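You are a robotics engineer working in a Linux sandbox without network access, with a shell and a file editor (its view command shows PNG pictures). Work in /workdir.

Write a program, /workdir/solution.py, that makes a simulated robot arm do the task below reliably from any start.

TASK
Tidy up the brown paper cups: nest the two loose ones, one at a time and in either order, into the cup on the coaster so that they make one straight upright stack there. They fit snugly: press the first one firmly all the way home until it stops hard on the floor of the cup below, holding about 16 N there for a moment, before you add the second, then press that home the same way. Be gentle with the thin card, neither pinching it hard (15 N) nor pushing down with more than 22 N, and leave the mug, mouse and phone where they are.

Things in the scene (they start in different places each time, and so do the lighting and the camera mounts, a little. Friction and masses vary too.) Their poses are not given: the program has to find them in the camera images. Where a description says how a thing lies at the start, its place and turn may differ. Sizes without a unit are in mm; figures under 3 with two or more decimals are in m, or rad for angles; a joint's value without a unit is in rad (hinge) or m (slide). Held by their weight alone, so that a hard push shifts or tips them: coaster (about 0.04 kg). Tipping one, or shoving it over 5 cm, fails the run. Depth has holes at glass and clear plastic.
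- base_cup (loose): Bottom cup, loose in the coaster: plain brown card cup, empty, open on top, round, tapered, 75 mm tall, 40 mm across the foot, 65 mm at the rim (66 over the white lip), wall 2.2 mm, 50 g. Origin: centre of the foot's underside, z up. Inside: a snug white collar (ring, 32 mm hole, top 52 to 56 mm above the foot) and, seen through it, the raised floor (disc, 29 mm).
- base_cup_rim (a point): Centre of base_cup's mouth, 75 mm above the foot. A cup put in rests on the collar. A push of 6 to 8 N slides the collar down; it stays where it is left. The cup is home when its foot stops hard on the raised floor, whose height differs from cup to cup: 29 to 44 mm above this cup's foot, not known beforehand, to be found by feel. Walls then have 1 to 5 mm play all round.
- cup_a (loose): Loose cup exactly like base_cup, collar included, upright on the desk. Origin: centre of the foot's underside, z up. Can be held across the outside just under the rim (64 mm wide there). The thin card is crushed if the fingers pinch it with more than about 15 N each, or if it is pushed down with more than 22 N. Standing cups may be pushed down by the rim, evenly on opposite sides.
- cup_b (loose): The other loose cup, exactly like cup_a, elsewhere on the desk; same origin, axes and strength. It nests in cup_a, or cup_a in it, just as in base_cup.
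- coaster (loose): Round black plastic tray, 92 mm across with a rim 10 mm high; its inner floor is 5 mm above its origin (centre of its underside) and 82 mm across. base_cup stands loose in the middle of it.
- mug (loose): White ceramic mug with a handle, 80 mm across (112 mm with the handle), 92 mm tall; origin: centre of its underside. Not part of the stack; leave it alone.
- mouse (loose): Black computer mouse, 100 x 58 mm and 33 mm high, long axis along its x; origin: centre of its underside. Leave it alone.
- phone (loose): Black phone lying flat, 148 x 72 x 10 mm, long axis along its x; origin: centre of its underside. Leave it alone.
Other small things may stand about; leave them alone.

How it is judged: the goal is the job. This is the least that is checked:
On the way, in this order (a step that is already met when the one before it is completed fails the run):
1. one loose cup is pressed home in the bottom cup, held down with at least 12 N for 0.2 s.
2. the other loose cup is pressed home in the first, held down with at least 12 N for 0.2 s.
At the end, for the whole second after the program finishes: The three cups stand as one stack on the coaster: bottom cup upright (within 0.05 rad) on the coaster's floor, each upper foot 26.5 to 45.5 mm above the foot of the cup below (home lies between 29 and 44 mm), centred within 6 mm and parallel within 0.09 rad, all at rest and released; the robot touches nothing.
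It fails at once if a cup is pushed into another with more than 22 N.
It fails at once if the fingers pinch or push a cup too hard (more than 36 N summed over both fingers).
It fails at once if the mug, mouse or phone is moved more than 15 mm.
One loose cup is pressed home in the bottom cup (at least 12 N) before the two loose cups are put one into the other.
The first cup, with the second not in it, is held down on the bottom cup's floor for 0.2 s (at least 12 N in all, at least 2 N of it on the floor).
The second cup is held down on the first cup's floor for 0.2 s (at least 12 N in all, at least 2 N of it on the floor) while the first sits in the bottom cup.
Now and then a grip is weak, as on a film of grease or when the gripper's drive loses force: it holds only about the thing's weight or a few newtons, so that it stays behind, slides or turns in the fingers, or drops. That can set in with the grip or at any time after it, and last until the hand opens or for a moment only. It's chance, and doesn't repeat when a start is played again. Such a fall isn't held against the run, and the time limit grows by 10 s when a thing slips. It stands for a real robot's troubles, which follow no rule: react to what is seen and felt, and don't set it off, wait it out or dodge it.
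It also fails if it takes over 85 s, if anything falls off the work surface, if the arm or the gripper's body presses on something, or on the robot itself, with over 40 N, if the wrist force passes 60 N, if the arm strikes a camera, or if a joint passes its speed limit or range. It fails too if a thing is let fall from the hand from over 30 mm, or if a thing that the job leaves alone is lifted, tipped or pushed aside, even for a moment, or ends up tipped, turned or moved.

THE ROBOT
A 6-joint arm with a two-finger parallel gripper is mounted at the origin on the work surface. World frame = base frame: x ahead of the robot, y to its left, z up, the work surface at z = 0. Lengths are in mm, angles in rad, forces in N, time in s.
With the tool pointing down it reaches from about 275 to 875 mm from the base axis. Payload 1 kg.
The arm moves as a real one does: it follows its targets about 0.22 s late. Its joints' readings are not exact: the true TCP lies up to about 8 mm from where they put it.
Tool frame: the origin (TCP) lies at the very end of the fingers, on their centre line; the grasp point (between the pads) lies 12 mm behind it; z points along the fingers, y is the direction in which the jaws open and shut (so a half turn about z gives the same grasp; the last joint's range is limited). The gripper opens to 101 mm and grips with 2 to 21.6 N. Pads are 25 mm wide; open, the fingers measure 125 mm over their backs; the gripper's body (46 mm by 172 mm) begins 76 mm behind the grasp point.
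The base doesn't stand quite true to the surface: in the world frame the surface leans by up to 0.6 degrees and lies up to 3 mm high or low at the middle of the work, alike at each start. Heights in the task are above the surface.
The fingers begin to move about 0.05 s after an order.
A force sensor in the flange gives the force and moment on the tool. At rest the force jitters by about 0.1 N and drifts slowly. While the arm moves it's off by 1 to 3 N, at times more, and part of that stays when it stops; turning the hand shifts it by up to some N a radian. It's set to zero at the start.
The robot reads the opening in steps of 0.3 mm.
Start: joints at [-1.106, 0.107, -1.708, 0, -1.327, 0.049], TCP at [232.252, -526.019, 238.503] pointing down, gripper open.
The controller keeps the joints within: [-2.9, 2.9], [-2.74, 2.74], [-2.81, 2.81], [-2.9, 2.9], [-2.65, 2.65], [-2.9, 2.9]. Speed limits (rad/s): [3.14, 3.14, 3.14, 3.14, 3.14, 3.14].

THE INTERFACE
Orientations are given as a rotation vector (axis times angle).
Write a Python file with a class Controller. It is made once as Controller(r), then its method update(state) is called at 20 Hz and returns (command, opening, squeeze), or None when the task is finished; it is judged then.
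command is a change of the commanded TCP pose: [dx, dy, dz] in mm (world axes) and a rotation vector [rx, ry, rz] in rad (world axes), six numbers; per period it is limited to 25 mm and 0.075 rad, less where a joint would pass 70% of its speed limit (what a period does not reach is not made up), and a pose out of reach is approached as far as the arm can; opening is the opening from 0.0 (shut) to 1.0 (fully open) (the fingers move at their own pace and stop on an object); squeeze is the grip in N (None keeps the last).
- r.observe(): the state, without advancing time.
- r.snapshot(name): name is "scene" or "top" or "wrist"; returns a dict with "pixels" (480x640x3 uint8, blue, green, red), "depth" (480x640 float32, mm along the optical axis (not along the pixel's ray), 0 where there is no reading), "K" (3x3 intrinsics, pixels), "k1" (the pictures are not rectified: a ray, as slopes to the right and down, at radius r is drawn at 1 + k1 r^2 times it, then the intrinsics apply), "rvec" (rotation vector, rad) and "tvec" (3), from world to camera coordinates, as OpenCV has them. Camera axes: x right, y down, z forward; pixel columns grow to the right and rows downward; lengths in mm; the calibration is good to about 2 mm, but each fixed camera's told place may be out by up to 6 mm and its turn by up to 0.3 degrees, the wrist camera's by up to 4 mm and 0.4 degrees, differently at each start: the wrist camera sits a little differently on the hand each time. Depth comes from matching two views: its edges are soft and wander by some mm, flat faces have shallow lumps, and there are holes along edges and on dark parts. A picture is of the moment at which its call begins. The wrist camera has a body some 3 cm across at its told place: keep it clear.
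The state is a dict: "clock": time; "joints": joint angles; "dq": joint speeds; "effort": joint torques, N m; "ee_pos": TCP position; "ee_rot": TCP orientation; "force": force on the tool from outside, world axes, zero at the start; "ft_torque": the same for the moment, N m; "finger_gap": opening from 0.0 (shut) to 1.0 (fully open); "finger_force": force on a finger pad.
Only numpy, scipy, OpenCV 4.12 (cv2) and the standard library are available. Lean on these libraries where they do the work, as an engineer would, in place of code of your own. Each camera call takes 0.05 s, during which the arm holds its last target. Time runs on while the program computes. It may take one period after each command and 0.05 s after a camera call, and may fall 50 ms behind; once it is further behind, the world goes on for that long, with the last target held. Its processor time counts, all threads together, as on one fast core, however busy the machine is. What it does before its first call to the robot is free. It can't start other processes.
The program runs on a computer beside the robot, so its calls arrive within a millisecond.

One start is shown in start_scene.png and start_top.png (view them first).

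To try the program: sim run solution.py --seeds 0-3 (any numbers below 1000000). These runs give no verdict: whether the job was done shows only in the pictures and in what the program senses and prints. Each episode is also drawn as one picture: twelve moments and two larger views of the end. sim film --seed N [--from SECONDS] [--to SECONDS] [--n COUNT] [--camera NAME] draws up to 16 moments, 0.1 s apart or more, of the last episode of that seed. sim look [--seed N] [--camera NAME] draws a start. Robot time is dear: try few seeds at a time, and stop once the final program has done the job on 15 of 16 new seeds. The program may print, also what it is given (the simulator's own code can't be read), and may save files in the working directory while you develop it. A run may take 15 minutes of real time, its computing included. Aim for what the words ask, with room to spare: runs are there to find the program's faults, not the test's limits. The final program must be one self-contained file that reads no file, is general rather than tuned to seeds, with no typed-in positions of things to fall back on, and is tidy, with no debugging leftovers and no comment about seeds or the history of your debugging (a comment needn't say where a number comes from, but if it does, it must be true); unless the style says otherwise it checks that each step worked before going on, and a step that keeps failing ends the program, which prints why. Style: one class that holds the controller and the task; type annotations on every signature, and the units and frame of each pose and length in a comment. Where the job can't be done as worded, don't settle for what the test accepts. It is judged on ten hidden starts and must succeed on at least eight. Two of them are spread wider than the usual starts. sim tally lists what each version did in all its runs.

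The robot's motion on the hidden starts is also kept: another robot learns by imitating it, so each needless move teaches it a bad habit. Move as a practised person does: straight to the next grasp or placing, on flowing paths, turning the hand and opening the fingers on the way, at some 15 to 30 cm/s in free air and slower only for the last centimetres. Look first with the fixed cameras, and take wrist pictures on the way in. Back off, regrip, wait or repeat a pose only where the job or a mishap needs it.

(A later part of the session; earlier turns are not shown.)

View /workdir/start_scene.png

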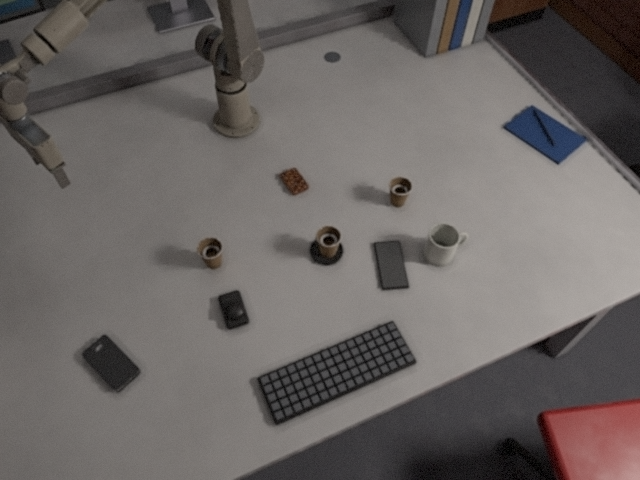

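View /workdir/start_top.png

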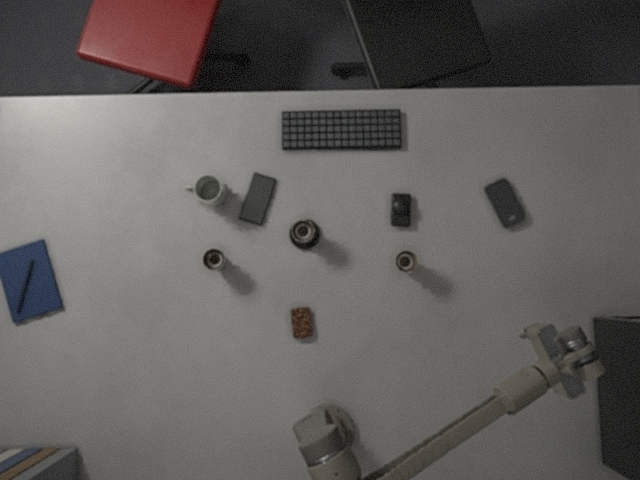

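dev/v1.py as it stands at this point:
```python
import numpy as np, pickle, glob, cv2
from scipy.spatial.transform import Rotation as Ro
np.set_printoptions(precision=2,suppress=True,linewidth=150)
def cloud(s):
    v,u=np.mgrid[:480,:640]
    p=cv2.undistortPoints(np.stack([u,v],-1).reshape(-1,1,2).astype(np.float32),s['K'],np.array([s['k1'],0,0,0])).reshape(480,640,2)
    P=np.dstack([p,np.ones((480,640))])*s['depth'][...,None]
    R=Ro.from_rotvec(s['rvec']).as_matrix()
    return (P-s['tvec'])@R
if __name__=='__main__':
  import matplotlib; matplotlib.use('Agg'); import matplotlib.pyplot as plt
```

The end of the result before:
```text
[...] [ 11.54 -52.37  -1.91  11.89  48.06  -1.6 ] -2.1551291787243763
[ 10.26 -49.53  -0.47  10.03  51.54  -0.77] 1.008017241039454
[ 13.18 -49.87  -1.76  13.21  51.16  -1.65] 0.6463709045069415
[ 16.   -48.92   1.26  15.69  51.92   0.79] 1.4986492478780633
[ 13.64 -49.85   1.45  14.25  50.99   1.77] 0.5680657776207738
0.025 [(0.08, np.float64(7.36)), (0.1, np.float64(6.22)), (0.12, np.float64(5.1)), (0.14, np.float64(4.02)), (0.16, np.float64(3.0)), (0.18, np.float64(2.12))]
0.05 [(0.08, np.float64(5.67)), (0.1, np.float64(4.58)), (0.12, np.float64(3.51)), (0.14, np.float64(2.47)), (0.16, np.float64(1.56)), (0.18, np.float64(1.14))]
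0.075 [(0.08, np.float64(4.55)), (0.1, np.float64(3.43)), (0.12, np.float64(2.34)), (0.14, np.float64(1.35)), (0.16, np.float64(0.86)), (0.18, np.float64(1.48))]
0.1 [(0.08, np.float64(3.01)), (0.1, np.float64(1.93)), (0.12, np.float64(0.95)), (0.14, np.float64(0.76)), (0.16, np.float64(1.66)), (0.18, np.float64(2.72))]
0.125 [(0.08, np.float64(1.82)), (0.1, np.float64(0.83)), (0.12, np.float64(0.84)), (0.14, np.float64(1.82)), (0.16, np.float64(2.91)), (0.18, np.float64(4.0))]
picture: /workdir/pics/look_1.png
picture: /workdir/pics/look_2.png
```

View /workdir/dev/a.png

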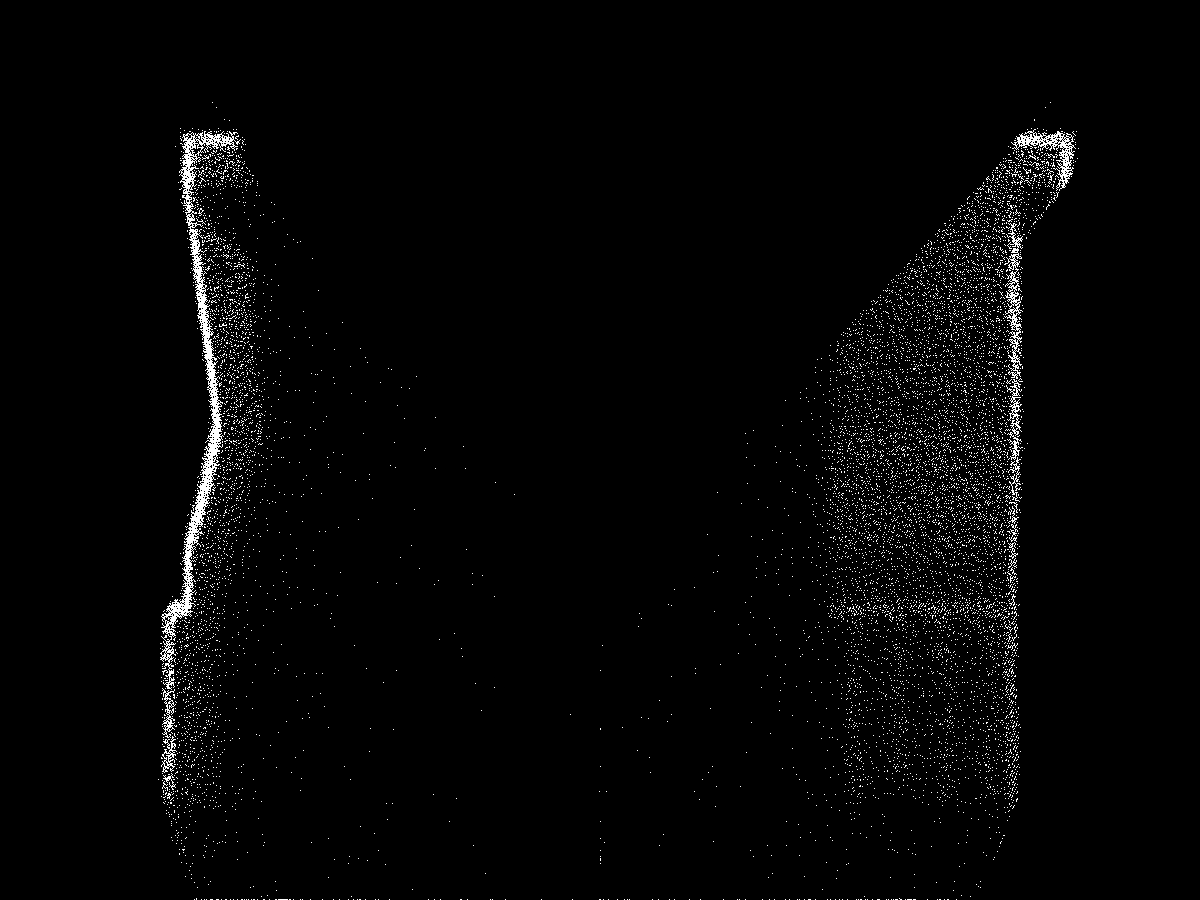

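```bash
cd /workdir; cat > solution.py <<'E'
"""Nest two loose paper cups into the cup on the coaster and press each one home.

Units are mm, rad, N and s. Frames:
  world  the robot's base frame, z up.
  tool   origin at the fingertips (TCP), z along the fingers, y across the jaws.
A Pose is the hand's (x, y, z, tilt about x, tilt about y, yaw) in the world frame;
without tilt the fingers point straight down.
A Cup is a 2x3 array: the centre of the mouth (mm), then the unit axis from foot to
mouth; it is in the world frame unless a comment says otherwise.
"""
from collections import deque
from typing import Any, Generator, Optional

import cv2
import numpy as np
from scipy import ndimage
from scipy.optimize import least_squares
from scipy.spatial import cKDTree
from scipy.spatial.distance import cdist
from scipy.spatial.transform import Rotation

Array = np.ndarray
Pose = np.ndarray
Cup = np.ndarray
View = tuple[Array, Array, Array]  # points (mm, world), which are brown, lens (mm, world)
Steps = Generator[None, None, Any]  # yields once per control period

# The cups: lengths in mm in a cup's own frame.
CUP_HEIGHT = 75.0
RIM_RADIUS = 31.4  # to the middle of the wall
HALF_WALL = 1.1
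TAPER = 12.5 / 75.0  # mm of radius per mm of height
COLLAR_TOP = 56.0  # highest collar above the foot
HOME_RANGE = (26.5, 46.0)  # rise from cup to cup when home, with measuring error
COASTER_FLOOR = 5.0  # above the desk
BROWN_RATIO = 1.3  # red over blue, relative to the desk's

# The robot.
PERIOD = 0.05  # s
DEAD_TIME, LAG = 0.1, 0.13  # s, the arm's response to a command
START_TCP = np.array([232.252, -526.019, 238.503])  # mm, world: the first commanded position
FULL_GAP = 101.0  # mm
FINGER_FRONT = 12.5  # mm, tool x of the fingers' faces towards the camera
YIELD_OUT, YIELD_TILT = 0.5, 0.0012  # mm/N and rad/N: a loaded hand gives way outwards

# The job.
SPEED, TURN_RATE = 300.0, 1.1  # peak mm/s and rad/s in free air
OPEN_GAP, RIM_GAP, LOST_GAP = 90.0, 57.0, 52.0  # mm between the pads
GRIP_DEPTH = 19.0  # mm from the rim down to the fingertips
SQUEEZE, PRESS, HOLD_TIME = 12.0, 16.0, 0.6  # N, N, s
TRIES = 5

UP = np.array([0.0, 0.0, 1.0])  # world
XY, Z, TURN = slice(0, 2), slice(2, 3), slice(3, 6)  # parts of a Pose


class Controller:
    """Finds the cups, then carries each loose one to the stack and presses it home."""

    def __init__(self, r: Any) -> None:
        self.robot = r
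        self.state: dict = {}
        self.task = self.run()
        self.gap = FULL_GAP  # mm, ordered opening

        self.goal: Pose = np.zeros(6)  # where the planned strokes end
        self.strokes: list[tuple[float, float, Pose]] = []  # start (s), duration (s), change
        self.sent: Pose = np.zeros(6)  # as commanded so far
        self.asked: deque = deque(maxlen=12)  # recent (time, Pose) along the plan
        self.expected: Pose = np.zeros(6)  # where the lagging hand should be by now
        self.trim: Pose = np.zeros(6)  # added to the plan to cancel the arm's give
        self.load: Optional[float] = None  # N pressed down, None while not pressing
        self.forces: deque = deque(maxlen=6)  # N, recent readings along world z

        self.rays: dict[str, Array] = {}  # per camera: each pixel's ray in camera axes
        self.mount_error = np.zeros(3)  # mm, tool: bias of the wrist camera's points
        self.desk = np.zeros(3)  # desk height (mm, world) = desk . (x, y, 1)
        self.clutter = np.zeros((0, 3))  # mm, world: tops of the things to leave alone
        self.loose: list[Cup] = []  # cups waiting for their turn
        self.stack: Cup = np.zeros((2, 3))  # the top cup of the stack
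        self.held: Cup = np.zeros((2, 3))  # the gripped cup, tool frame

    def update(self, state: dict) -> Optional[tuple[Array, float, float]]:
        """Advance the task by one period and return the command for it."""
        if self.state:
            self.correct_drift(state)
        self.state = state
        self.forces.append(state["force"][2])
        try:
            next(self.task)
        except StopIteration:
            return None
        except RuntimeError as reason:
            print(f"Stopped: {reason}")
            return None
        return self.command(), self.gap / FULL_GAP, SQUEEZE

    # ------------------------------------------------------------------ the task

    def run(self) -> Steps:
        """The whole job."""
        self.goal = np.r_[START_TCP, 0.0, 0.0, self.pose_of(self.state)[5]]
        self.sent, self.expected = self.goal.copy(), self.goal.copy()
        self.survey()
        self.calibrate_wrist()
        self.loose.sort(key=lambda cup: np.linalg.norm(cup[0, XY] - self.goal[XY]))
        while self.loose:
            yield from self.nest(self.loose.pop(0))
        yield from self.settle()
        print("Done: three cups stand in one stack.")

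    def nest(self, cup: Cup) -> Steps:
        """Bring one cup home in the stack, whatever becomes of it on the way."""
        for _ in range(TRIES):
            if self.in_stack(cup):
                pressed = yield from self.press_by_rim(cup)
            else:
                pressed = ((yield from self.pick(cup)) and (yield from self.carry())
                           and (yield from self.press_in_grip()))
            cup = yield from self.let_go_and_find(cup)
            if pressed and self.is_home(cup):
                self.stack = cup
                return
            print(f"{self.now():.1f} s: the cup is not home; going on from where it is.")
        raise RuntimeError(f"a cup was still not home after {TRIES} tries")

    def pick(self, cup: Cup) -> Steps:
        """Reach for a standing cup, correcting `cup` on the way in; True once it is gripped."""
        self.gap = OPEN_GAP
        yaw = self.free_yaw(cup[0] - GRIP_DEPTH * UP, self.loose + [self.stack])
        arrival = self.travel(np.r_[cup[0] + 25.0 * UP, 0.0, 0.0, yaw], 0.0,
                              self.loose + [self.stack])
        if not (yield from self.home_in(cup, arrival)):
            return False
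        self.glide(Z, cup[0, 2] - GRIP_DEPTH, 0.55)
        yield from self.wait(0.2)
        if self.refine(cup, self.look("wrist")):
            self.glide(slice(0, 3), cup[0] - GRIP_DEPTH * UP, 0.25)
        rest = np.median(self.forces)
        while self.now() < self.plan_end() + 0.15:
            if self.state["force"][2] - rest > 6.0:
                return False
            yield
        self.gap = 0.0
        deadline = self.now() + 1.5
        while self.state["finger_force"] < 0.8 * SQUEEZE and self.now() < deadline:
            if not self.gripping():
                return False
            yield
        self.held = self.to_tool(cup)
        self.held[0, 1] = 0.0
        return self.gripping()

    def carry(self) -> Steps:
        """Take the gripped cup into the stack's mouth; True when it is just over the collar."""
        yaw = self.free_yaw(self.stack[0] + 10.0 * UP, self.loose)
        arrival = self.travel(self.pose_for(20.0, yaw), CUP_HEIGHT - GRIP_DEPTH,
                              self.loose + [self.stack])
        next_look, aimed = self.now() + 0.3, False
        while self.now() < arrival - 0.15 or not aimed:
            if not self.gripping():
                return False
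            if self.now() > arrival + 1.5:
                raise RuntimeError("the stack is no longer where it stood")
            if self.now() >= next_look:
                view = self.look("wrist")
                self.track_held(view)
                if self.distance_to(self.stack) < 130.0:
                    aimed |= self.refine(self.stack, view)
                self.steer(self.pose_for(20.0, yaw), arrival)
                next_look = self.now() + 0.2
            yield
        self.glide(Z, self.pose_for(COLLAR_TOP - CUP_HEIGHT + 6.0, yaw)[2], 0.6)
        yield from self.wait(0.2)
        view = self.look("wrist")
        self.track_held(view)
        self.refine(self.stack, view)
        self.steer(self.pose_for(COLLAR_TOP - CUP_HEIGHT + 6.0, yaw), 0.0)
        rest = np.median(self.forces)
        while self.now() < self.plan_end() - 0.1:
            if not self.gripping() or self.state["force"][2] - rest > 6.0:
                return False
            yield
        return True

    def press_in_grip(self) -> Steps:
        """Press the gripped cup home; False if it slides in the fingers instead."""
        collar = self.goal[2] - 6.0  # mm, world z of the TCP at the earliest contact
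        return (yield from self.press(collar, self.finger_gap() - 2.0))

    def press_by_rim(self, cup: Cup) -> Steps:
        """Press a cup that sits in the stack home with the fingertips on its rim."""
        yaw = self.free_yaw(cup[0], self.loose)
        arrival = self.travel(np.r_[cup[0] + 14.0 * UP, 0.0, 0.0, yaw], 0.0, self.loose)
        while self.state["ee_pos"][2] < cup[0, 2] + 5.0 and self.now() < arrival + 1.0:
            yield
        self.gap = RIM_GAP
        if not (yield from self.home_in(cup, max(arrival, self.now()) + 0.3)):
            return False
        self.glide(Z, cup[0, 2] + 8.0, 0.35)
        yield from self.wait(0.25)
        return (yield from self.press(cup[0, 2] + 3.0, 0.0))

    def press(self, contact: float, least_gap: float) -> Steps:
        """Push down until PRESS is held against a hard stop, then take the load off.

        contact: world z (mm) of the TCP above which nothing is touched yet.
        least_gap: opening (mm) below which the cup is taken to be sliding.
        """
        rest = np.median(self.forces)
        heights: deque = deque(maxlen=round(HOLD_TIME / PERIOD))  # mm, while at full force
        deadline, home = self.now() + 10.0, False
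        while not home and self.now() < deadline:
            height = self.state["ee_pos"][2]
            if height > contact:
                rest = np.median(self.forces)
            if height < self.stack[0, 2] + 3.0 or self.finger_gap() < least_gap:
                break
            self.load = np.mean([self.forces[-1], self.forces[-2]]) - rest
            self.goal[2] -= PERIOD * np.clip(1.5 * (PRESS - self.load), -20.0, 18.0)
            if self.load > PRESS - 1.5:
                heights.append(height)
            else:
                heights.clear()
            home = len(heights) == heights.maxlen and np.ptp(heights) < 0.6
            yield
        self.glide(Z, self.state["ee_pos"][2] + 1.0, 0.3)
        deadline = self.now() + 0.8
        while self.load is not None and self.load > 4.0 and self.now() < deadline:
            self.load = self.forces[-1] - rest
            yield
        self.load = None
        return home

    def let_go_and_find(self, cup: Cup) -> Steps:
        """Open the hand, start upwards and return the cup as it is then seen."""
        self.halt()
        self.gap = OPEN_GAP
        while self.finger_gap() < 72.0:
            yield
        if self.distance_to(self.stack) < 40.0:
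            self.glide(Z, max(self.goal[2], self.state["ee_pos"][2] + GRIP_DEPTH + 22.0), 0.45)
            yield from self.wait(0.15)
        for _ in range(3):
            view = self.look("wrist")
            for place, heights in ((self.stack, (20.0, 70.0)), (cup, (-12.0, 12.0))):
                found = self.standing_cup(view, place[0], heights)
                if found is not None:
                    return found
            yield from self.wait(0.2)
        raise RuntimeError("lost the cup")

    def in_stack(self, cup: Cup) -> bool:
        """Whether the cup's foot is inside the stack's top cup."""
        foot = cup[0] - CUP_HEIGHT * cup[1] - self.stack[0]  # mm, world axes
        return bool(np.linalg.norm(foot[XY]) < 15.0 and foot[2] < -5.0)

    def is_home(self, cup: Cup) -> bool:
        """Whether the cup is seen straight in the stack and as deep as a floor can be."""
        rise = cup[0, 2] - self.stack[0, 2]  # mm
        return bool(self.in_stack(cup) and HOME_RANGE[0] < rise < HOME_RANGE[1]
                    and np.linalg.norm(cup[1, XY]) < 0.08)

    # ------------------------------------------------------------------ planning

    def home_in(self, cup: Cup, arrival: float) -> Steps:
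        """Keep the hand's goal over `cup` with wrist pictures until just before `arrival` (s)."""
        seen, next_look = False, arrival - 0.45
        while self.now() < arrival - 0.15 or not seen:
            if self.now() > arrival + 1.0:
                return False
            if self.now() >= next_look:
                if self.refine(cup, self.look("wrist")):
                    seen = True
                    self.glide(XY, cup[0, XY], max(0.25, arrival - self.now()))
                next_look = self.now() + 0.15
            yield
        return True

    def pose_for(self, lift: float, yaw: float) -> Pose:
        """The hand's pose that has the held cup's foot `lift` mm over the stack's mouth."""
        axis = self.rotation(np.r_[np.zeros(5), yaw]).apply(self.held[1])  # world
        tilt = self.tilt_between(axis, UP)
        lean = np.linalg.norm(tilt)
        pose = np.r_[np.zeros(3), tilt * np.clip(lean / 0.025 - 1.0, 0.0, 1.0), yaw]
        middle = self.held[0] - 0.5 * CUP_HEIGHT * self.held[1]  # mm, tool
        pose[:3] = (self.stack[0] + (lift + 0.5 * CUP_HEIGHT) * UP
                    - self.rotation(pose).apply(middle))
        return pose

    def obstacles(self, cups: list[Cup]) -> Array:
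        """Points (mm, world) on top of the clutter and of the given cups."""
        angles = np.linspace(0.0, 2.0 * np.pi, 24, endpoint=False)
        ring = 33.0 * np.c_[np.cos(angles), np.sin(angles), np.zeros(24)]
        return np.vstack([self.clutter] + [cup[0] + ring for cup in cups])

    def free_yaw(self, tips: Array, cups: list[Cup]) -> float:
        """A yaw that needs little turning and keeps the open fingers at `tips` (mm, world) clear."""
        facing = np.arctan2(self.stack[0, 1], self.stack[0, 0])
        yaws = np.arctan2(tips[1], tips[0]) + np.linspace(-1.9, 1.9, 77)
        cost = np.abs(yaws - facing) + 0.6 * np.abs(yaws - self.goal[5])
        tops = self.obstacles(cups)
        tops = tops[tops[:, 2] > tips[2] - 15.0, XY]
        if len(tops):
            jaws = (OPEN_GAP / 2.0 + 6.0) * np.c_[np.sin(yaws), -np.cos(yaws)]
            room = cKDTree(tops).query(tips[XY] + np.stack([jaws, -jaws]))[0].min(axis=0)
            cost += 0.2 * np.maximum(0.0, 42.0 - room)
        return float(yaws[np.argmin(cost)])

    def travel(self, target: Pose, hang: float, cups: list[Cup]) -> float:
        """Plan one arc over the clutter and `cups` to `target`; return the arrival time (s).

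        hang: how far (mm) the load reaches below the fingertips.
        """
        tops = self.obstacles(cups)
        start = self.planned(self.now())
        path = np.linspace(start[XY], target[XY], 20)  # mm, world
        apart = cdist(path, tops[:, XY])
        length = np.linalg.norm(path[-1] - path[0])

        def clear_height(near: Array) -> float:
            """World z (mm) at which the TCP and its load just pass over the chosen points."""
            return float(np.max(tops[near, 2], initial=self.desk_height(start))) + hang + 8.0

        duration = max(0.35, 1.5 * length / SPEED,
                       1.5 * np.linalg.norm(target[TURN] - start[TURN]) / TURN_RATE)
        cruise = target[2]
        if length > 20.0:
            cruise = max(cruise, clear_height(apart.min(axis=0) < 80.0) + 12.0)
        delay = 0.0
        if cruise > self.goal[2]:
            rise_time = max(0.45, 1.5 * (cruise - self.goal[2]) / SPEED)
            self.glide(Z, cruise, rise_time)
        if length > 20.0:
            leave = min(cruise - 2.0, clear_height(apart[0] < (110.0 if hang else 80.0)))
            while self.planned(self.now() + delay + 0.08)[2] < leave:
                delay += PERIOD
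        self.glide(XY, target[XY], duration, delay)
        self.glide(TURN, target[TURN], duration, delay)
        self.glide(Z, cruise, duration, delay)
        if length > 20.0:
            hover = max(target[2], clear_height(apart[-1] < 90.0))
            self.glide(Z, hover, min(0.6, duration), delay + max(0.0, duration - 0.6))
        return self.now() + delay + duration

    def steer(self, target: Pose, arrival: float) -> None:
        """Bend the path so that it ends over `target`, turned like it, by `arrival` (s) if it can."""
        duration = max(0.25, arrival - self.now(),
                       1.5 * np.linalg.norm(target[TURN] - self.goal[TURN]) / TURN_RATE)
        self.glide(XY, target[XY], duration)
        self.glide(TURN, target[TURN], duration)
        if target[2] > self.goal[2]:
            self.glide(Z, target[2], 0.25)

    # ------------------------------------------------------------------ motion

    def glide(self, part: slice, value: Any, duration: float, delay: float = 0.0) -> None:
        """Add a smooth stroke that takes a part of the goal Pose to `value`; strokes overlap."""
        change = np.zeros(6)
        change[part] = value - self.goal[part]
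        self.goal = self.goal + change
        self.strokes.append((self.now() + delay, duration, change))

    def planned(self, time: float) -> Pose:
        """The planned Pose at `time` (s)."""
        pose = self.goal.copy()
        for start, duration, change in self.strokes:
            done = min(max((time - start) / duration, 0.0), 1.0)
            pose -= change * (1.0 - done * done * (3.0 - 2.0 * done))
        return pose

    def plan_end(self) -> float:
        """When (s) the last stroke ends."""
        return max((start + duration for start, duration, _ in self.strokes), default=0.0)

    def halt(self) -> None:
        """Drop what is left of the plan."""
        self.goal, self.strokes = self.planned(self.now()), []

    def wait(self, duration: float) -> Steps:
        """Let the plan run on for `duration` s."""
        end = self.now() + duration - 1e-6
        while self.now() < end:
            yield

    def settle(self) -> Steps:
        """Let the arm finish the plan."""
        yield from self.wait(self.plan_end() + DEAD_TIME + LAG - self.now())

    def command(self) -> Array:
        """The step (mm and rad, world axes) from the commanded pose to the planned one."""
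        pose = self.planned(self.now() + PERIOD)
        self.asked.append((self.now(), pose))
        wanted = pose + self.trim
        if self.load is not None:
            out = pose[XY] / np.linalg.norm(pose[XY])
            wanted[XY] -= YIELD_OUT * max(self.load, 0.0) * out
            wanted[3:5] -= YIELD_TILT * max(self.load, 0.0) * np.array([out[1], -out[0]])
        step = wanted - self.sent
        step /= max(1.0, np.linalg.norm(step[:3]) / 24.5, np.linalg.norm(step[TURN]) / 0.07)
        turn = self.rotation(self.sent + step) * self.rotation(self.sent).inv()
        self.sent = self.sent + step
        return np.r_[step[:3], turn.as_rotvec()]

    def correct_drift(self, state: dict) -> None:
        """While the hand is slow, trim away the gap between where it is and where it should be."""
        before = self.expected
        for time in np.arange(self.state["clock"], state["clock"] - 1e-6, PERIOD):
            due = [pose for sent_at, pose in self.asked if sent_at <= time - DEAD_TIME + 1e-6]
            if due:
                self.expected = due[-1] + (self.expected - due[-1]) * np.exp(-PERIOD / LAG)
        pace = np.abs(self.expected - before) / [1.5, 1.5, 3.0, 0.005, 0.005, 0.005]
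        error = self.expected - self.pose_of(state)
        error[5] = (error[5] + np.pi) % (2.0 * np.pi) - np.pi
        if self.load is not None:
            error[2] = 0.0
        self.trim += 2.0 * PERIOD * error / (1.0 + pace @ pace)

    # ------------------------------------------------------------------ robot state

    def now(self) -> float:
        """The clock (s)."""
        return self.state["clock"]

    def finger_gap(self) -> float:
        """The measured opening (mm)."""
        return self.state["finger_gap"] * FULL_GAP

    def gripping(self) -> bool:
        """Whether something as wide as a cup keeps the fingers apart."""
        return self.finger_gap() > LOST_GAP

    def distance_to(self, cup: Cup) -> float:
        """Level distance (mm) from the TCP to a cup's mouth."""
        return float(np.linalg.norm(self.state["ee_pos"][XY] - cup[0, XY]))

    def to_tool(self, cup: Cup) -> Cup:
        """A world-frame cup in the tool frame."""
        offset = np.stack([cup[0] - self.state["ee_pos"], cup[1]])
        return Rotation.from_rotvec(self.state["ee_rot"]).inv().apply(offset)

    def to_world(self, cup: Cup) -> Cup:
        """A tool-frame cup in the world frame."""
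        turned = Rotation.from_rotvec(self.state["ee_rot"]).apply(cup)
        return np.stack([turned[0] + self.state["ee_pos"], turned[1]])

    def pose_of(self, state: dict) -> Pose:
        """The measured Pose."""
        hand = Rotation.from_rotvec(state["ee_rot"])
        tilt = self.tilt_between(UP, hand.apply(-UP))
        ahead = (Rotation.from_rotvec([*tilt, 0.0]).inv() * hand).apply([1.0, 0.0, 0.0])
        return np.r_[state["ee_pos"], tilt, np.arctan2(ahead[1], ahead[0])]

    @staticmethod
    def rotation(pose: Pose) -> Rotation:
        """The rotation from tool to world axes."""
        return (Rotation.from_rotvec([pose[3], pose[4], 0.0])
                * Rotation.from_euler("xz", [np.pi, pose[5]]))

    @staticmethod
    def tilt_between(start: Array, end: Array) -> Array:
        """The level rotation vector (rad, world x and y) between a unit vector and the vertical."""
        normal = np.cross(start, end)[XY]
        sine = np.linalg.norm(normal)
        return normal / max(sine, 1e-9) * np.arctan2(sine, start @ end)

    # ------------------------------------------------------------------ vision

    def cloud(self, name: str, stride: int) -> tuple[Array, Array, Array]:
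        """Take a picture: points (mm, world; NaN in holes), colours and the lens (mm, world)."""
        self.state = self.robot.observe()
        shot = self.robot.snapshot(name)
        depth = shot["depth"][::stride, ::stride]
        if name not in self.rays:
            rows, columns = np.mgrid[0:480:stride, 0:640:stride].astype(np.float32)
            slopes = cv2.undistortPoints(np.dstack([columns, rows]).reshape(-1, 1, 2), shot["K"],
                                         np.array([shot["k1"], 0.0, 0.0, 0.0]))
            self.rays[name] = np.dstack([slopes.reshape(*depth.shape, 2), np.ones_like(depth)])
        axes = Rotation.from_rotvec(shot["rvec"]).as_matrix()
        lens = -shot["tvec"] @ axes
        if name == "wrist":
            lens -= Rotation.from_rotvec(self.state["ee_rot"]).apply(self.mount_error)
        points = (self.rays[name] * np.where(depth > 0, depth, np.nan)[..., None]) @ axes + lens
        colours = cv2.blur(shot["pixels"], (3, 3))[::stride, ::stride].astype(np.float32)
        self.state = dict(self.state, clock=self.robot.observe()["clock"])
        return points, colours, lens

    def look(self, name: str) -> View:
        """Take a picture and keep the points that stand out from the desk."""
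        points, colours, lens = self.cloud(name, 2 if name == "wrist" else 1)
        raised = self.height_of(points) > 14.0
        return points[raised], self.brownness(colours)[raised] > BROWN_RATIO, lens

    @staticmethod
    def brownness(colours: Array) -> Array:
        """Each pixel's red over blue, relative to most of the picture."""
        ratio = (colours[..., 2] + 2.0) / (colours[..., 0] + 2.0)
        return ratio / np.median(ratio[::8, ::8])

    def desk_height(self, place: Array) -> Any:
        """World z (mm) of the desk under points (mm, world)."""
        return place[..., 0] * self.desk[0] + place[..., 1] * self.desk[1] + self.desk[2]

    def height_of(self, points: Array) -> Array:
        """Height (mm) of points (mm, world) above the desk."""
        return points[..., 2] - self.desk_height(points)

    def survey(self) -> None:
        """Find the desk, the three cups and the clutter with the top camera."""
        points, colours, _ = self.cloud("top", 1)
        reach = np.hypot(points[..., 0], points[..., 1])
        in_reach = (reach > 200.0) & (reach < 950.0) & (points[..., 0] > 0.0)
        sample = points[in_reach][::20]
        for band in (35.0, 10.0, 5.0):
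            flat = sample[np.abs(self.height_of(sample)) < band]
            self.desk = np.linalg.lstsq(np.c_[flat[:, XY], np.ones(len(flat))], flat[:, 2])[0]
        height = np.nan_to_num(self.height_of(points))
        blobs, _ = ndimage.label(ndimage.binary_dilation(height > 20.0))
        robot = np.isin(blobs, np.unique(blobs[height > 220.0]))
        things = in_reach & (height > 14.0) & ~robot

        # A cup is a disc of the right height and size, brown for a good part.
        disc = cv2.getStructuringElement(cv2.MORPH_ELLIPSE, (21, 21)).astype(np.float32)
        disc /= disc.sum()
        tall = things & (height > 25.0) & (height < 95.0)
        fill = cv2.filter2D(tall.astype(np.float32), -1, disc)
        brown = cv2.filter2D((tall & (self.brownness(colours) > BROWN_RATIO - 0.1))
                             .astype(np.float32), -1, disc)
        score = np.where(tall & (brown > 0.12), fill + brown, 0.0)[things]
        tops, cups = points[things], []
        others = np.ones(len(tops), bool)
        while len(cups) < 3:
            if score.max(initial=0.0) < 0.6:
                raise RuntimeError(f"only {len(cups)} of the three cups can be seen")
            centre = tops[np.argmax(score), XY]
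            for _ in range(3):
                apart = np.linalg.norm(tops[:, XY] - centre, axis=1)
                centre = tops[(apart < 38.0) & tall[things], XY].mean(axis=0)
            score[apart < 55.0] = 0.0
            others &= apart > 44.0
            cups.append(np.stack([np.r_[centre, self.desk_height(centre) + CUP_HEIGHT], UP]))
        self.clutter = tops[others] + 12.0 * UP  # soft edges read low

        # The coaster shows as a dark ring around one of them.
        low = in_reach & (height < 20.0)
        ground, grey = points[low][:, XY], colours[low].mean(axis=1)
        darkness = []
        for cup in cups:
            apart = np.linalg.norm(ground - cup[0, XY], axis=1)
            darkness.append(np.percentile(grey[apart < 45.0], 40)
                            / np.percentile(grey[apart < 100.0], 75))
        self.stack = cups.pop(int(np.argmin(darkness)))
        self.stack[0, 2] += COASTER_FLOOR
        self.loose = cups

    def calibrate_wrist(self) -> None:
        """Measure how far the wrist camera is off its told place from the open fingers it sees."""
        points = self.cloud("wrist", 2)[0].reshape(-1, 3)
        hand = Rotation.from_rotvec(self.state["ee_rot"]).as_matrix()
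        points = (points - self.state["ee_pos"]) @ hand  # mm, tool
        points = points[(points[:, 2] > -60.0) & (points[:, 2] < 10.0)]
        marks = []
        for finger in (points[points[:, 1] > 0.0], points[points[:, 1] < 0.0]):
            x, y, z = finger.T
            front = np.median(x[x > np.percentile(x, 95) - 1.5])
            pad = np.median(y[(np.abs(z + 14.0) < 6.0) & (np.abs(x - front + 11.0) < 7.0)])
            tip = np.percentile(z[(x > front - 2.0) & (z > -20.0)], 98)
            marks.append([front - FINGER_FRONT, pad, tip + 0.5])
        self.mount_error = np.clip(np.nan_to_num(np.mean(marks, axis=0)), -6.0, 6.0)

    def refine(self, cup: Cup, view: View) -> bool:
        """Correct a standing cup's place from a wrist view; False if it is not seen there."""
        found = self.standing_cup(view, cup[0], (-18.0, 18.0))
        if found is not None:
            cup[0] = found[0]
        return found is not None

    def track_held(self, view: View) -> bool:
        """Update the gripped cup's place in the hand from a wrist view; False if it is not seen."""
        found = self.fit_cup(view, self.to_world(self.held), 0.2)
        if found is not None:
            self.held = self.to_tool(found)
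        return found is not None

    def standing_cup(self, view: View, near: Array, heights: tuple[float, float]) -> Optional[Cup]:
        """The upright cup whose mouth is beside `near` (mm, world) and `heights` (mm) above it."""
        points = view[0] - near
        points = points[(np.hypot(points[:, 0], points[:, 1]) < 65.0)
                        & (points[:, 2] > heights[0] - 30.0) & (points[:, 2] < heights[1])
                        & view[1]]
        if len(points) < 60:
            return None
        points = points[::max(1, len(points) // 250)]
        # Vote for the cone's apex line and size: each wall point names a rim height.
        centres = np.mgrid[-28.0:29.0:2.0, -28.0:29.0:2.0].reshape(2, -1).T
        rims = points[:, 2] + (RIM_RADIUS - HALF_WALL - cdist(centres, points[:, XY])) / TAPER
        levels = np.arange(heights[0], heights[1] + 1.0, 6.0)
        votes = np.stack([(np.abs(rims - level) < 8.0).sum(axis=1) for level in levels])
        level, centre = np.unravel_index(np.argmax(votes), votes.shape)
        guess = np.stack([near + np.r_[centres[centre], levels[level]], UP])
        cup = self.fit_cup(view, guess, 0.02)
        if cup is None or not heights[0] < cup[0, 2] - near[2] < heights[1]:
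            return None
        return cup

    def fit_cup(self, view: View, guess: Cup, play: float) -> Optional[Cup]:
        """Fit the cone to the brown points near `guess`, whose axis is good to about `play` rad."""
        frame = Rotation.align_vectors([guess[1]], [UP])[0].as_matrix()
        points, lens = (view[0] - guess[0]) @ frame, (view[2] - guess[0]) @ frame  # mm, guess
        close = np.linalg.norm(points + 25.0 * UP, axis=1) < 65.0
        points, wall = points[close], points[close & view[1]]
        wall = wall[::max(1, len(wall) // 700)]

        def shape(x: Array, cloud: Array) -> tuple[Array, Array, Array]:
            """Distance off the visible wall, height and radial offset (mm) for the cup x."""
            axis = np.array([x[3], x[4], 1.0]) / np.sqrt(1.0 + x[3] ** 2 + x[4] ** 2)
            height = (cloud - x[:3]) @ axis
            radial = cloud - x[:3] - height[:, None] * axis
            radius = np.linalg.norm(radial, axis=1)
            normal = radial - TAPER * radius[:, None] * axis
            side = np.tanh(np.einsum("ij,ij->i", normal, lens - cloud) / 300.0)
            return radius - RIM_RADIUS - TAPER * height - HALF_WALL * side, height, radial

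        def misfit(x: Array, cloud: Array) -> Array:
            """The wall distances (mm), with a pull towards the guessed axis."""
            return np.r_[shape(x, cloud)[0], np.tile(0.2 * x[3:] / play, 6)]

        x = np.zeros(5)  # the mouth (mm) and the axis' slopes, in the guess' frame
        for gate in (7.0, 2.5):
            off, height, _ = shape(x, wall)
            used = wall[(np.abs(off) < gate) & (height < 10.0) & (height > -CUP_HEIGHT)]
            if len(used) < 40:
                return None
            x = least_squares(misfit, x, args=(used,), loss="soft_l1", f_scale=0.5,
                              x_scale=[1.0, 1.0, 6.0, 0.03, 0.03], ftol=1e-3, max_nfev=10).x
        if np.mean(np.abs(shape(x, used)[0]) < 1.2) < 0.7:
            return None

        # The cone's size gives its height only roughly; the edge of the wall gives it well.
        off, height, radial = shape(x, points)
        edge = (np.abs(off) < 2.0) & (np.abs(height) < 12.0)
        sector = (np.arctan2(radial[edge, 1], radial[edge, 0]) + np.pi) // (np.pi / 12.0)
        sectors, counts = np.unique(sector, return_counts=True)
        if np.sum(counts >= 4) < 8:
            return None
        rim = np.median(ndimage.maximum(height[edge], sector, sectors[counts >= 4])) - 0.5
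        if abs(rim) > 8.0:
            return None
        axis = np.r_[x[3:], 1.0] / np.linalg.norm(np.r_[x[3:], 1.0])
        return np.stack([guess[0] + frame @ (x[:3] + rim * axis), frame @ axis])
E
cd dev; cat > t1.py <<'E'
import sys,time;sys.path.insert(0,'..')
from v1 import *
import solution as S
np.set_printoptions(precision=3)
class R:
    def observe(s):return s.st
    def snapshot(s,n):return s.d[n]
for f in sorted(glob.glob('start_*.pkl')):
    d=pickle.load(open(f,'rb'));r=R();r.st=d['st'];r.d=d;c=S.Controller(r);t=time.time();c.survey();t1=time.time();c.calibrate_wrist()
    print(c.stack[0],[l[0] for l in c.loose],len(c.clutter),c.clutter[:,2].max(),c.mount_error,t1-t,time.time()-t1)
    if '42' in f and abs(c.stack[0,0]-448)<5: c3=c
c=c3;r=c.robot
log,pics=pickle.load(open('p1.pkl','rb'))
a=c.loose[0] if c.loose[0][0,1]<0 else c.loose[1]
c.held=np.array([[0,0,-17.],[0,0,-1]])
for i,(n,tag,st,s) in enumerate([p for p in pics if p[0]=='wrist']):
    r.st=st;r.d={'wrist':s};t=time.time();v=c.look('wrist');t1=time.time()
    o=[c.standing_cup(v,a[0],(-18,18)),c.standing_cup(v,c.stack[0],(-18,18)),c.standing_cup(v,c.stack[0],(20,70))];t2=time.time()
    h=c.track_held(v) if 9<=i<20 else None
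    print(i,tag,st['ee_pos'].round(),[None if x is None else np.r_[x[0].round(1),x[1,:2]] for x in o],h and c.held.ravel(),'%.0f %.0f %.0f'%((t1-t)*1e3,(t2-t1)*1e3,(time.time()-t2)*1e3))
E
OMP_NUM_THREADS=1 OPENBLAS_NUM_THREADS=1 python3 t1.py
```

```text
[484.106 -66.277  85.26 ] [array([ 536.834, -403.121,   82.693]), array([413.599, 387.835,  76.981])] 5487 100.5202774147649 [-1.479  1.832 -2.679] 0.1509840488433838 0.013085126876831055
[595.722  75.067  74.537] [array([ 507.89 , -341.955,   69.365]), array([562.986, 269.787,  68.999])] 5214 91.08851488822756 [-0.808 -2.155 -1.552] 0.12489199638366699 0.012493371963500977
[ 423.431 -127.333   83.01 ] [array([ 491.815, -195.255,   78.926]), array([490.375, 280.29 ,  76.532])] 5454 101.13866761357053 [-2.389  1.032 -0.474] 0.12943005561828613 0.01237797737121582
[449.382  13.065  84.296] [array([ 500.844, -248.917,   82.225]), array([404.86 , 328.611,  75.873])] 4997 98.47401602269474 [ 0.668  0.639 -1.071] 0.10073566436767578 0.00972294807434082
[544.124 -17.58   73.861] [array([364.761, 439.654,  64.759]), array([ 449.507, -167.435,   68.998])] 4665 85.98208195932307 [3.33  1.505 0.712] 0.09786152839660645 0.010029077529907227
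[539.516 -30.284  69.831] [array([569.999, 374.291,  63.175]), array([ 429.718, -203.137,   64.844])] 4492 188.4847164319135 [1.428 0.574 3.3  ] 0.10076785087585449 0.009485721588134766
0 go [ 234. -525.  233.] [None, None, None] None 4 0 0
1 go [ 256. -502.  231.] [None, None, None] None 3 0 0
2 go [ 305. -451.  217.] [None, None, None] None 3 0 0
3 go [ 368. -386.  198.] [array([ 503.4  , -242.3  ,   79.5  ,   -0.028,    0.009]), None, None] None 3 13 0
4 go [ 431. -320.  179.] [array([ 503.5  , -241.4  ,   79.   ,   -0.022,    0.006]), None, None] None 3 13 0
5 go [ 476. -269.  162.] [array([ 503.7  , -240.8  ,   78.9  ,   -0.021,    0.005]), None, None] None 3 19 0
6 above [ 498. -247.  156.] [array([ 503.5  , -240.5  ,   78.5  ,   -0.028,    0.01 ]), None, None] None 3 22 0
7 above [ 498. -247.  106.] [array([ 503.5  , -240.9  ,   78.6  ,   -0.017,    0.008]), None, None] None 3 11 0
8 at [ 498. -247.   63.] [array([ 503.2  , -241.   ,   78.8  ,   -0.017,    0.014]), None, None] None 3 11 0
9 close [ 498. -247.   63.] [array([ 500.9  , -248.2  ,   78.9  ,   -0.022,   -0.01 ]), None, None] [  3.187  -0.038 -16.16   -0.007   0.02   -1.   ] 3 14 9
10 lift [ 498. -247.  184.] [None, None, None] [  3.102  -0.055 -16.177  -0.009   0.019  -1.   ] 3 14 7
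11 carry [ 498. -246.  186.] [None, None, None] [  3.048  -0.105 -16.313  -0.011   0.021  -1.   ] 3 13 7
12 carry [ 494. -227.  186.] [None, array([455.   ,  21.4  ,  81.1  ,  -0.022,   0.01 ]), None] [  3.09    0.016 -16.349  -0.01    0.022  -1.   ] 3 15 6
13 carry [ 486. -183.  186.] [None, array([455.3  ,  21.6  ,  81.   ,  -0.016,   0.012]), None] [  3.114  -0.032 -16.281  -0.007   0.02   -1.   ] 3 25 6
14 carry [ 475. -126.  187.] [None, array([455.1  ,  22.1  ,  81.5  ,  -0.016,   0.004]), None] [  3.022  -0.049 -16.188  -0.009   0.019  -1.   ] 3 27 6
15 carry [464. -67. 187.] [None, array([455.2  ,  22.6  ,  82.1  ,  -0.014,   0.008]), None] [  3.154  -0.097 -16.248  -0.005   0.02   -1.   ] 3 25 6
16 carry [454. -18. 187.] [None, array([454.6  ,  22.9  ,  81.8  ,  -0.02 ,   0.004]), None] [  3.194  -0.049 -16.179  -0.006   0.022  -1.   ] 3 30 6
17 carry [447.  14. 185.] [None, array([455.3  ,  24.3  ,  81.7  ,  -0.014,   0.007]), None] [  3.152  -0.108 -16.283  -0.006   0.016  -1.   ] 3 23 6
18 down [447.  15. 134.] [None, None, array([450.   ,  13.7  , 150.5  ,  -0.019,  -0.011])] [  3.11   -0.08  -16.482  -0.002   0.018  -1.   ] 3 24 7
19 hold [456.  15. 101.] [None, None, array([458.9  ,  13.9  , 117.4  ,   0.054,  -0.039])] [  3.349  -0.072 -16.759   0.094   0.01   -0.996] 3 25 8
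20 open [444.  14.  87.] [None, None, array([452.9  ,  19.8  , 116.1  ,  -0.017,   0.   ])] None 3 26 0
21 up [443.  14.  88.] [None, None, array([452.8  ,  19.8  , 116.1  ,  -0.019,   0.004])] None 3 27 0
22 up [446.  15. 117.] [None, None, array([453.   ,  20.   , 116.1  ,  -0.016,   0.004])] None 3 27 0
23 up [447.  15. 162.] [None, None, array([452.9  ,  20.2  , 116.2  ,  -0.023,  -0.001])] None 3 24 0
24 up [447.  15. 195.] [None, None, array([452.8  ,  20.8  , 116.   ,  -0.03 ,   0.006])] None 3 25 0
```

```bash
cd /workdir; cat > dev/wrap.py <<'E'

import pickle as _pk, time as _t, os as _os
np.set_printoptions(precision=2,suppress=True,linewidth=170)
_Base=Controller
class _R:
    def __init__(s,r): s.r=r;s.pics=[]
    def observe(s): return s.r.observe()
    def snapshot(s,n):
        st=s.r.observe();p=s.r.snapshot(n);s.pics.append((n,st,p));return p
class Controller(_Base):
    def __init__(s,r):
        s.rr=_R(r);s.log=[];s.tag='';super().__init__(s.rr)
    def update(s,st):
        try: o=super().update(st)
        except Exception:
            import traceback;print(traceback.format_exc());o=None
        s.log.append(dict(st,plan=s.planned(s.now()),trim=s.trim.copy(),load=s.load,tag=s.tag,gap=s.gap,held=s.held.copy(),stack=s.stack.copy(),exp=s.expected.copy()))
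        if o is None:
            n='/workdir/dev/runs/%d.pkl'%(_t.time_ns()//1000%10**9);print(n)
            _pk.dump((s.log,s.rr.pics,dict(desk=s.desk,mount_error=s.mount_error,clutter=s.clutter)),open(n,'wb'))
        return o
    def press(s,*a):
        n=len(s.log);r=yield from super().press(*a)
        L=[l for l in s.log[n:] if l['load'] is not None]
        if L:
            F=np.array([l['load'] for l in L]);P=np.array([l['ee_pos'] for l in L]);Q=np.array([l['plan'][:3] for l in L])
            print('   press %s t=%.1f dur %.1f peak %.1f held %.2fs slide~%.1f dev %.1f tips over rim %.1f gap %.1f->%.1f'%(r,s.now(),len(L)*.05,F.max(),(F>14.5).sum()*.05,np.median(F[(F>4)&(F<13)]) if (F>4).any() else 0,np.linalg.norm((P-Q)[:,:2],axis=1).max(),P[:,2].min()-s.stack[0,2],L[0]['finger_gap']*101,L[-1]['finger_gap']*101))
        return r
    def is_home(s,c):
        r=super().is_home(c);print('   home',r,c[0]-s.stack[0],c[1,:2]*1000);return r
def _w(n):
    def f(s,*a):
        s.tag=n;r=yield from getattr(_Base,n)(s,*a)
        print(' %.1f %s'%(s.now(),n),r if not isinstance(r,np.ndarray) else r.ravel(),s.held.ravel() if n in('carry',) else '');return r
    setattr(Controller,n,f)
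for _n in('pick','carry','press_in_grip','press_by_rim','let_go_and_find'):_w(_n)
E
mkdir -p dev/runs; cat > dev/go.sh <<'E'
cd /workdir; cat solution.py dev/wrap.py $2 > dev/logged.py; sim run dev/logged.py --seeds $1
E
bash dev/go.sh 0-2
```

```text
seed 0: ran (21.3 s)
  peaks (forces smoothed over 0.04 s; joint_speed as a share of its limit): {'wrist_N': 15.66, 'joint_speed': 0.21}
  printed:
     2.6 pick True 
     4.8 carry True [ -0.25  -0.19 -16.33  -0.02   0.    -1.  ]
       press True t=8.5 dur 3.7 peak 16.0 held 0.80s slide~6.8 dev 4.2 tips over rim 25.2 gap 63.2->63.2
     8.5 press_in_grip True 
     8.9 let_go_and_find [488.82 -62.45 123.37  -0.02  -0.     1.  ] 
       home True [-1.02  0.16 41.63] [-19.43  -0.04]
     12.1 pick True 
     15.0 carry True [ -1.95  -0.06 -16.92  -0.01   0.01  -1.  ]
       press True t=19.1 dur 4.2 peak 16.6 held 0.80s slide~6.7 dev 4.8 tips over rim 16.5 gap 64.1->64.1
     19.1 press_in_grip True 
     19.5 let_go_and_find [489.23 -62.22 157.25  -0.02  -0.01   1.  ] 
       home True [ 0.03 -0.75 33.82] [-18.25  -6.69]
    Done: three cups stand in one stack.
    /workdir/dev/runs/59393606.pkl
seed 1: ran (19.21 s, 0.16 s of it while the program computed)
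  peaks (forces smoothed over 0.04 s; joint_speed as a share of its limit): {'wrist_N': 14.91, 'joint_speed': 0.19}
  printed:
     2.8 pick True 
     5.4 carry True [ -0.07  -0.26 -16.46  -0.02  -0.01  -1.  ]
       press True t=9.4 dur 4.0 peak 15.9 held 0.80s slide~6.6 dev 3.2 tips over rim 17.0 gap 62.6->62.6
     9.4 press_in_grip True 
     9.8 let_go_and_find [595.89  67.98 116.28  -0.03   0.     1.  ] 
       home True [-4.66  0.07 33.6 ] [-25.63   1.26]
     11.7 pick True 
     13.2 carry True [ -2.15  -0.11 -16.89  -0.02   0.    -1.  ]
       press True t=17.0 dur 3.8 peak 15.7 held 0.80s slide~6.8 dev 5.1 tips over rim 26.0 gap 63.8->63.8
     17.0 press_in_grip True 
     17.4 let_go_and_find [597.85  69.62 159.04  -0.     0.     1.  ] 
       home True [ 1.67  0.86 43.47] [-2.95  2.87]
    Done: three cups stand in one stack.
    /workdir/dev/runs/57648110.pkl
seed 2: ran (19.47 s, 0.07 s of it while the program computed)
  peaks (forces smoothed over 0.04 s; joint_speed as a share of its limit): {'wrist_N': 20.06, 'joint_speed': 0.21}
  printed:
     3.2 pick True 
     4.4 carry True [ -0.32  -0.02 -16.25  -0.02   0.    -1.  ]
       press True t=7.9 dur 3.5 peak 15.9 held 0.75s slide~8.6 dev 4.0 tips over rim 18.6 gap 62.9->62.9
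     7.9 press_in_grip True 
     8.3 let_go_and_find [ 419.69 -123.    114.51   -0.03    0.05    1.  ] 
       home True [-2.33  4.14 35.6 ] [-28.85  46.3 ]
     11.2 pick True 
     13.9 carry True [ -0.44  -0.06 -17.28  -0.01   0.    -1.  ]
       press True t=17.3 dur 3.5 peak 16.1 held 0.80s slide~6.8 dev 4.5 tips over rim 23.7 gap 63.8->63.8
     17.3 press_in_grip True 
     17.7 let_go_and_find [ 419.08 -124.58  155.3    -0.02    0.01    1.  ] 
       home True [-1.4   0.56 41.37] [-24.59  13.26]
    Done: three cups stand in one stack.
    /workdir/dev/runs/61884390.pkl
seed 0 drawn, picture: /workdir/pics/film_10_0.png
seed 1 drawn, picture: /workdir/pics/film_10_1.png
seed 2 drawn, picture: /workdir/pics/film_10_2.png
3 run
```

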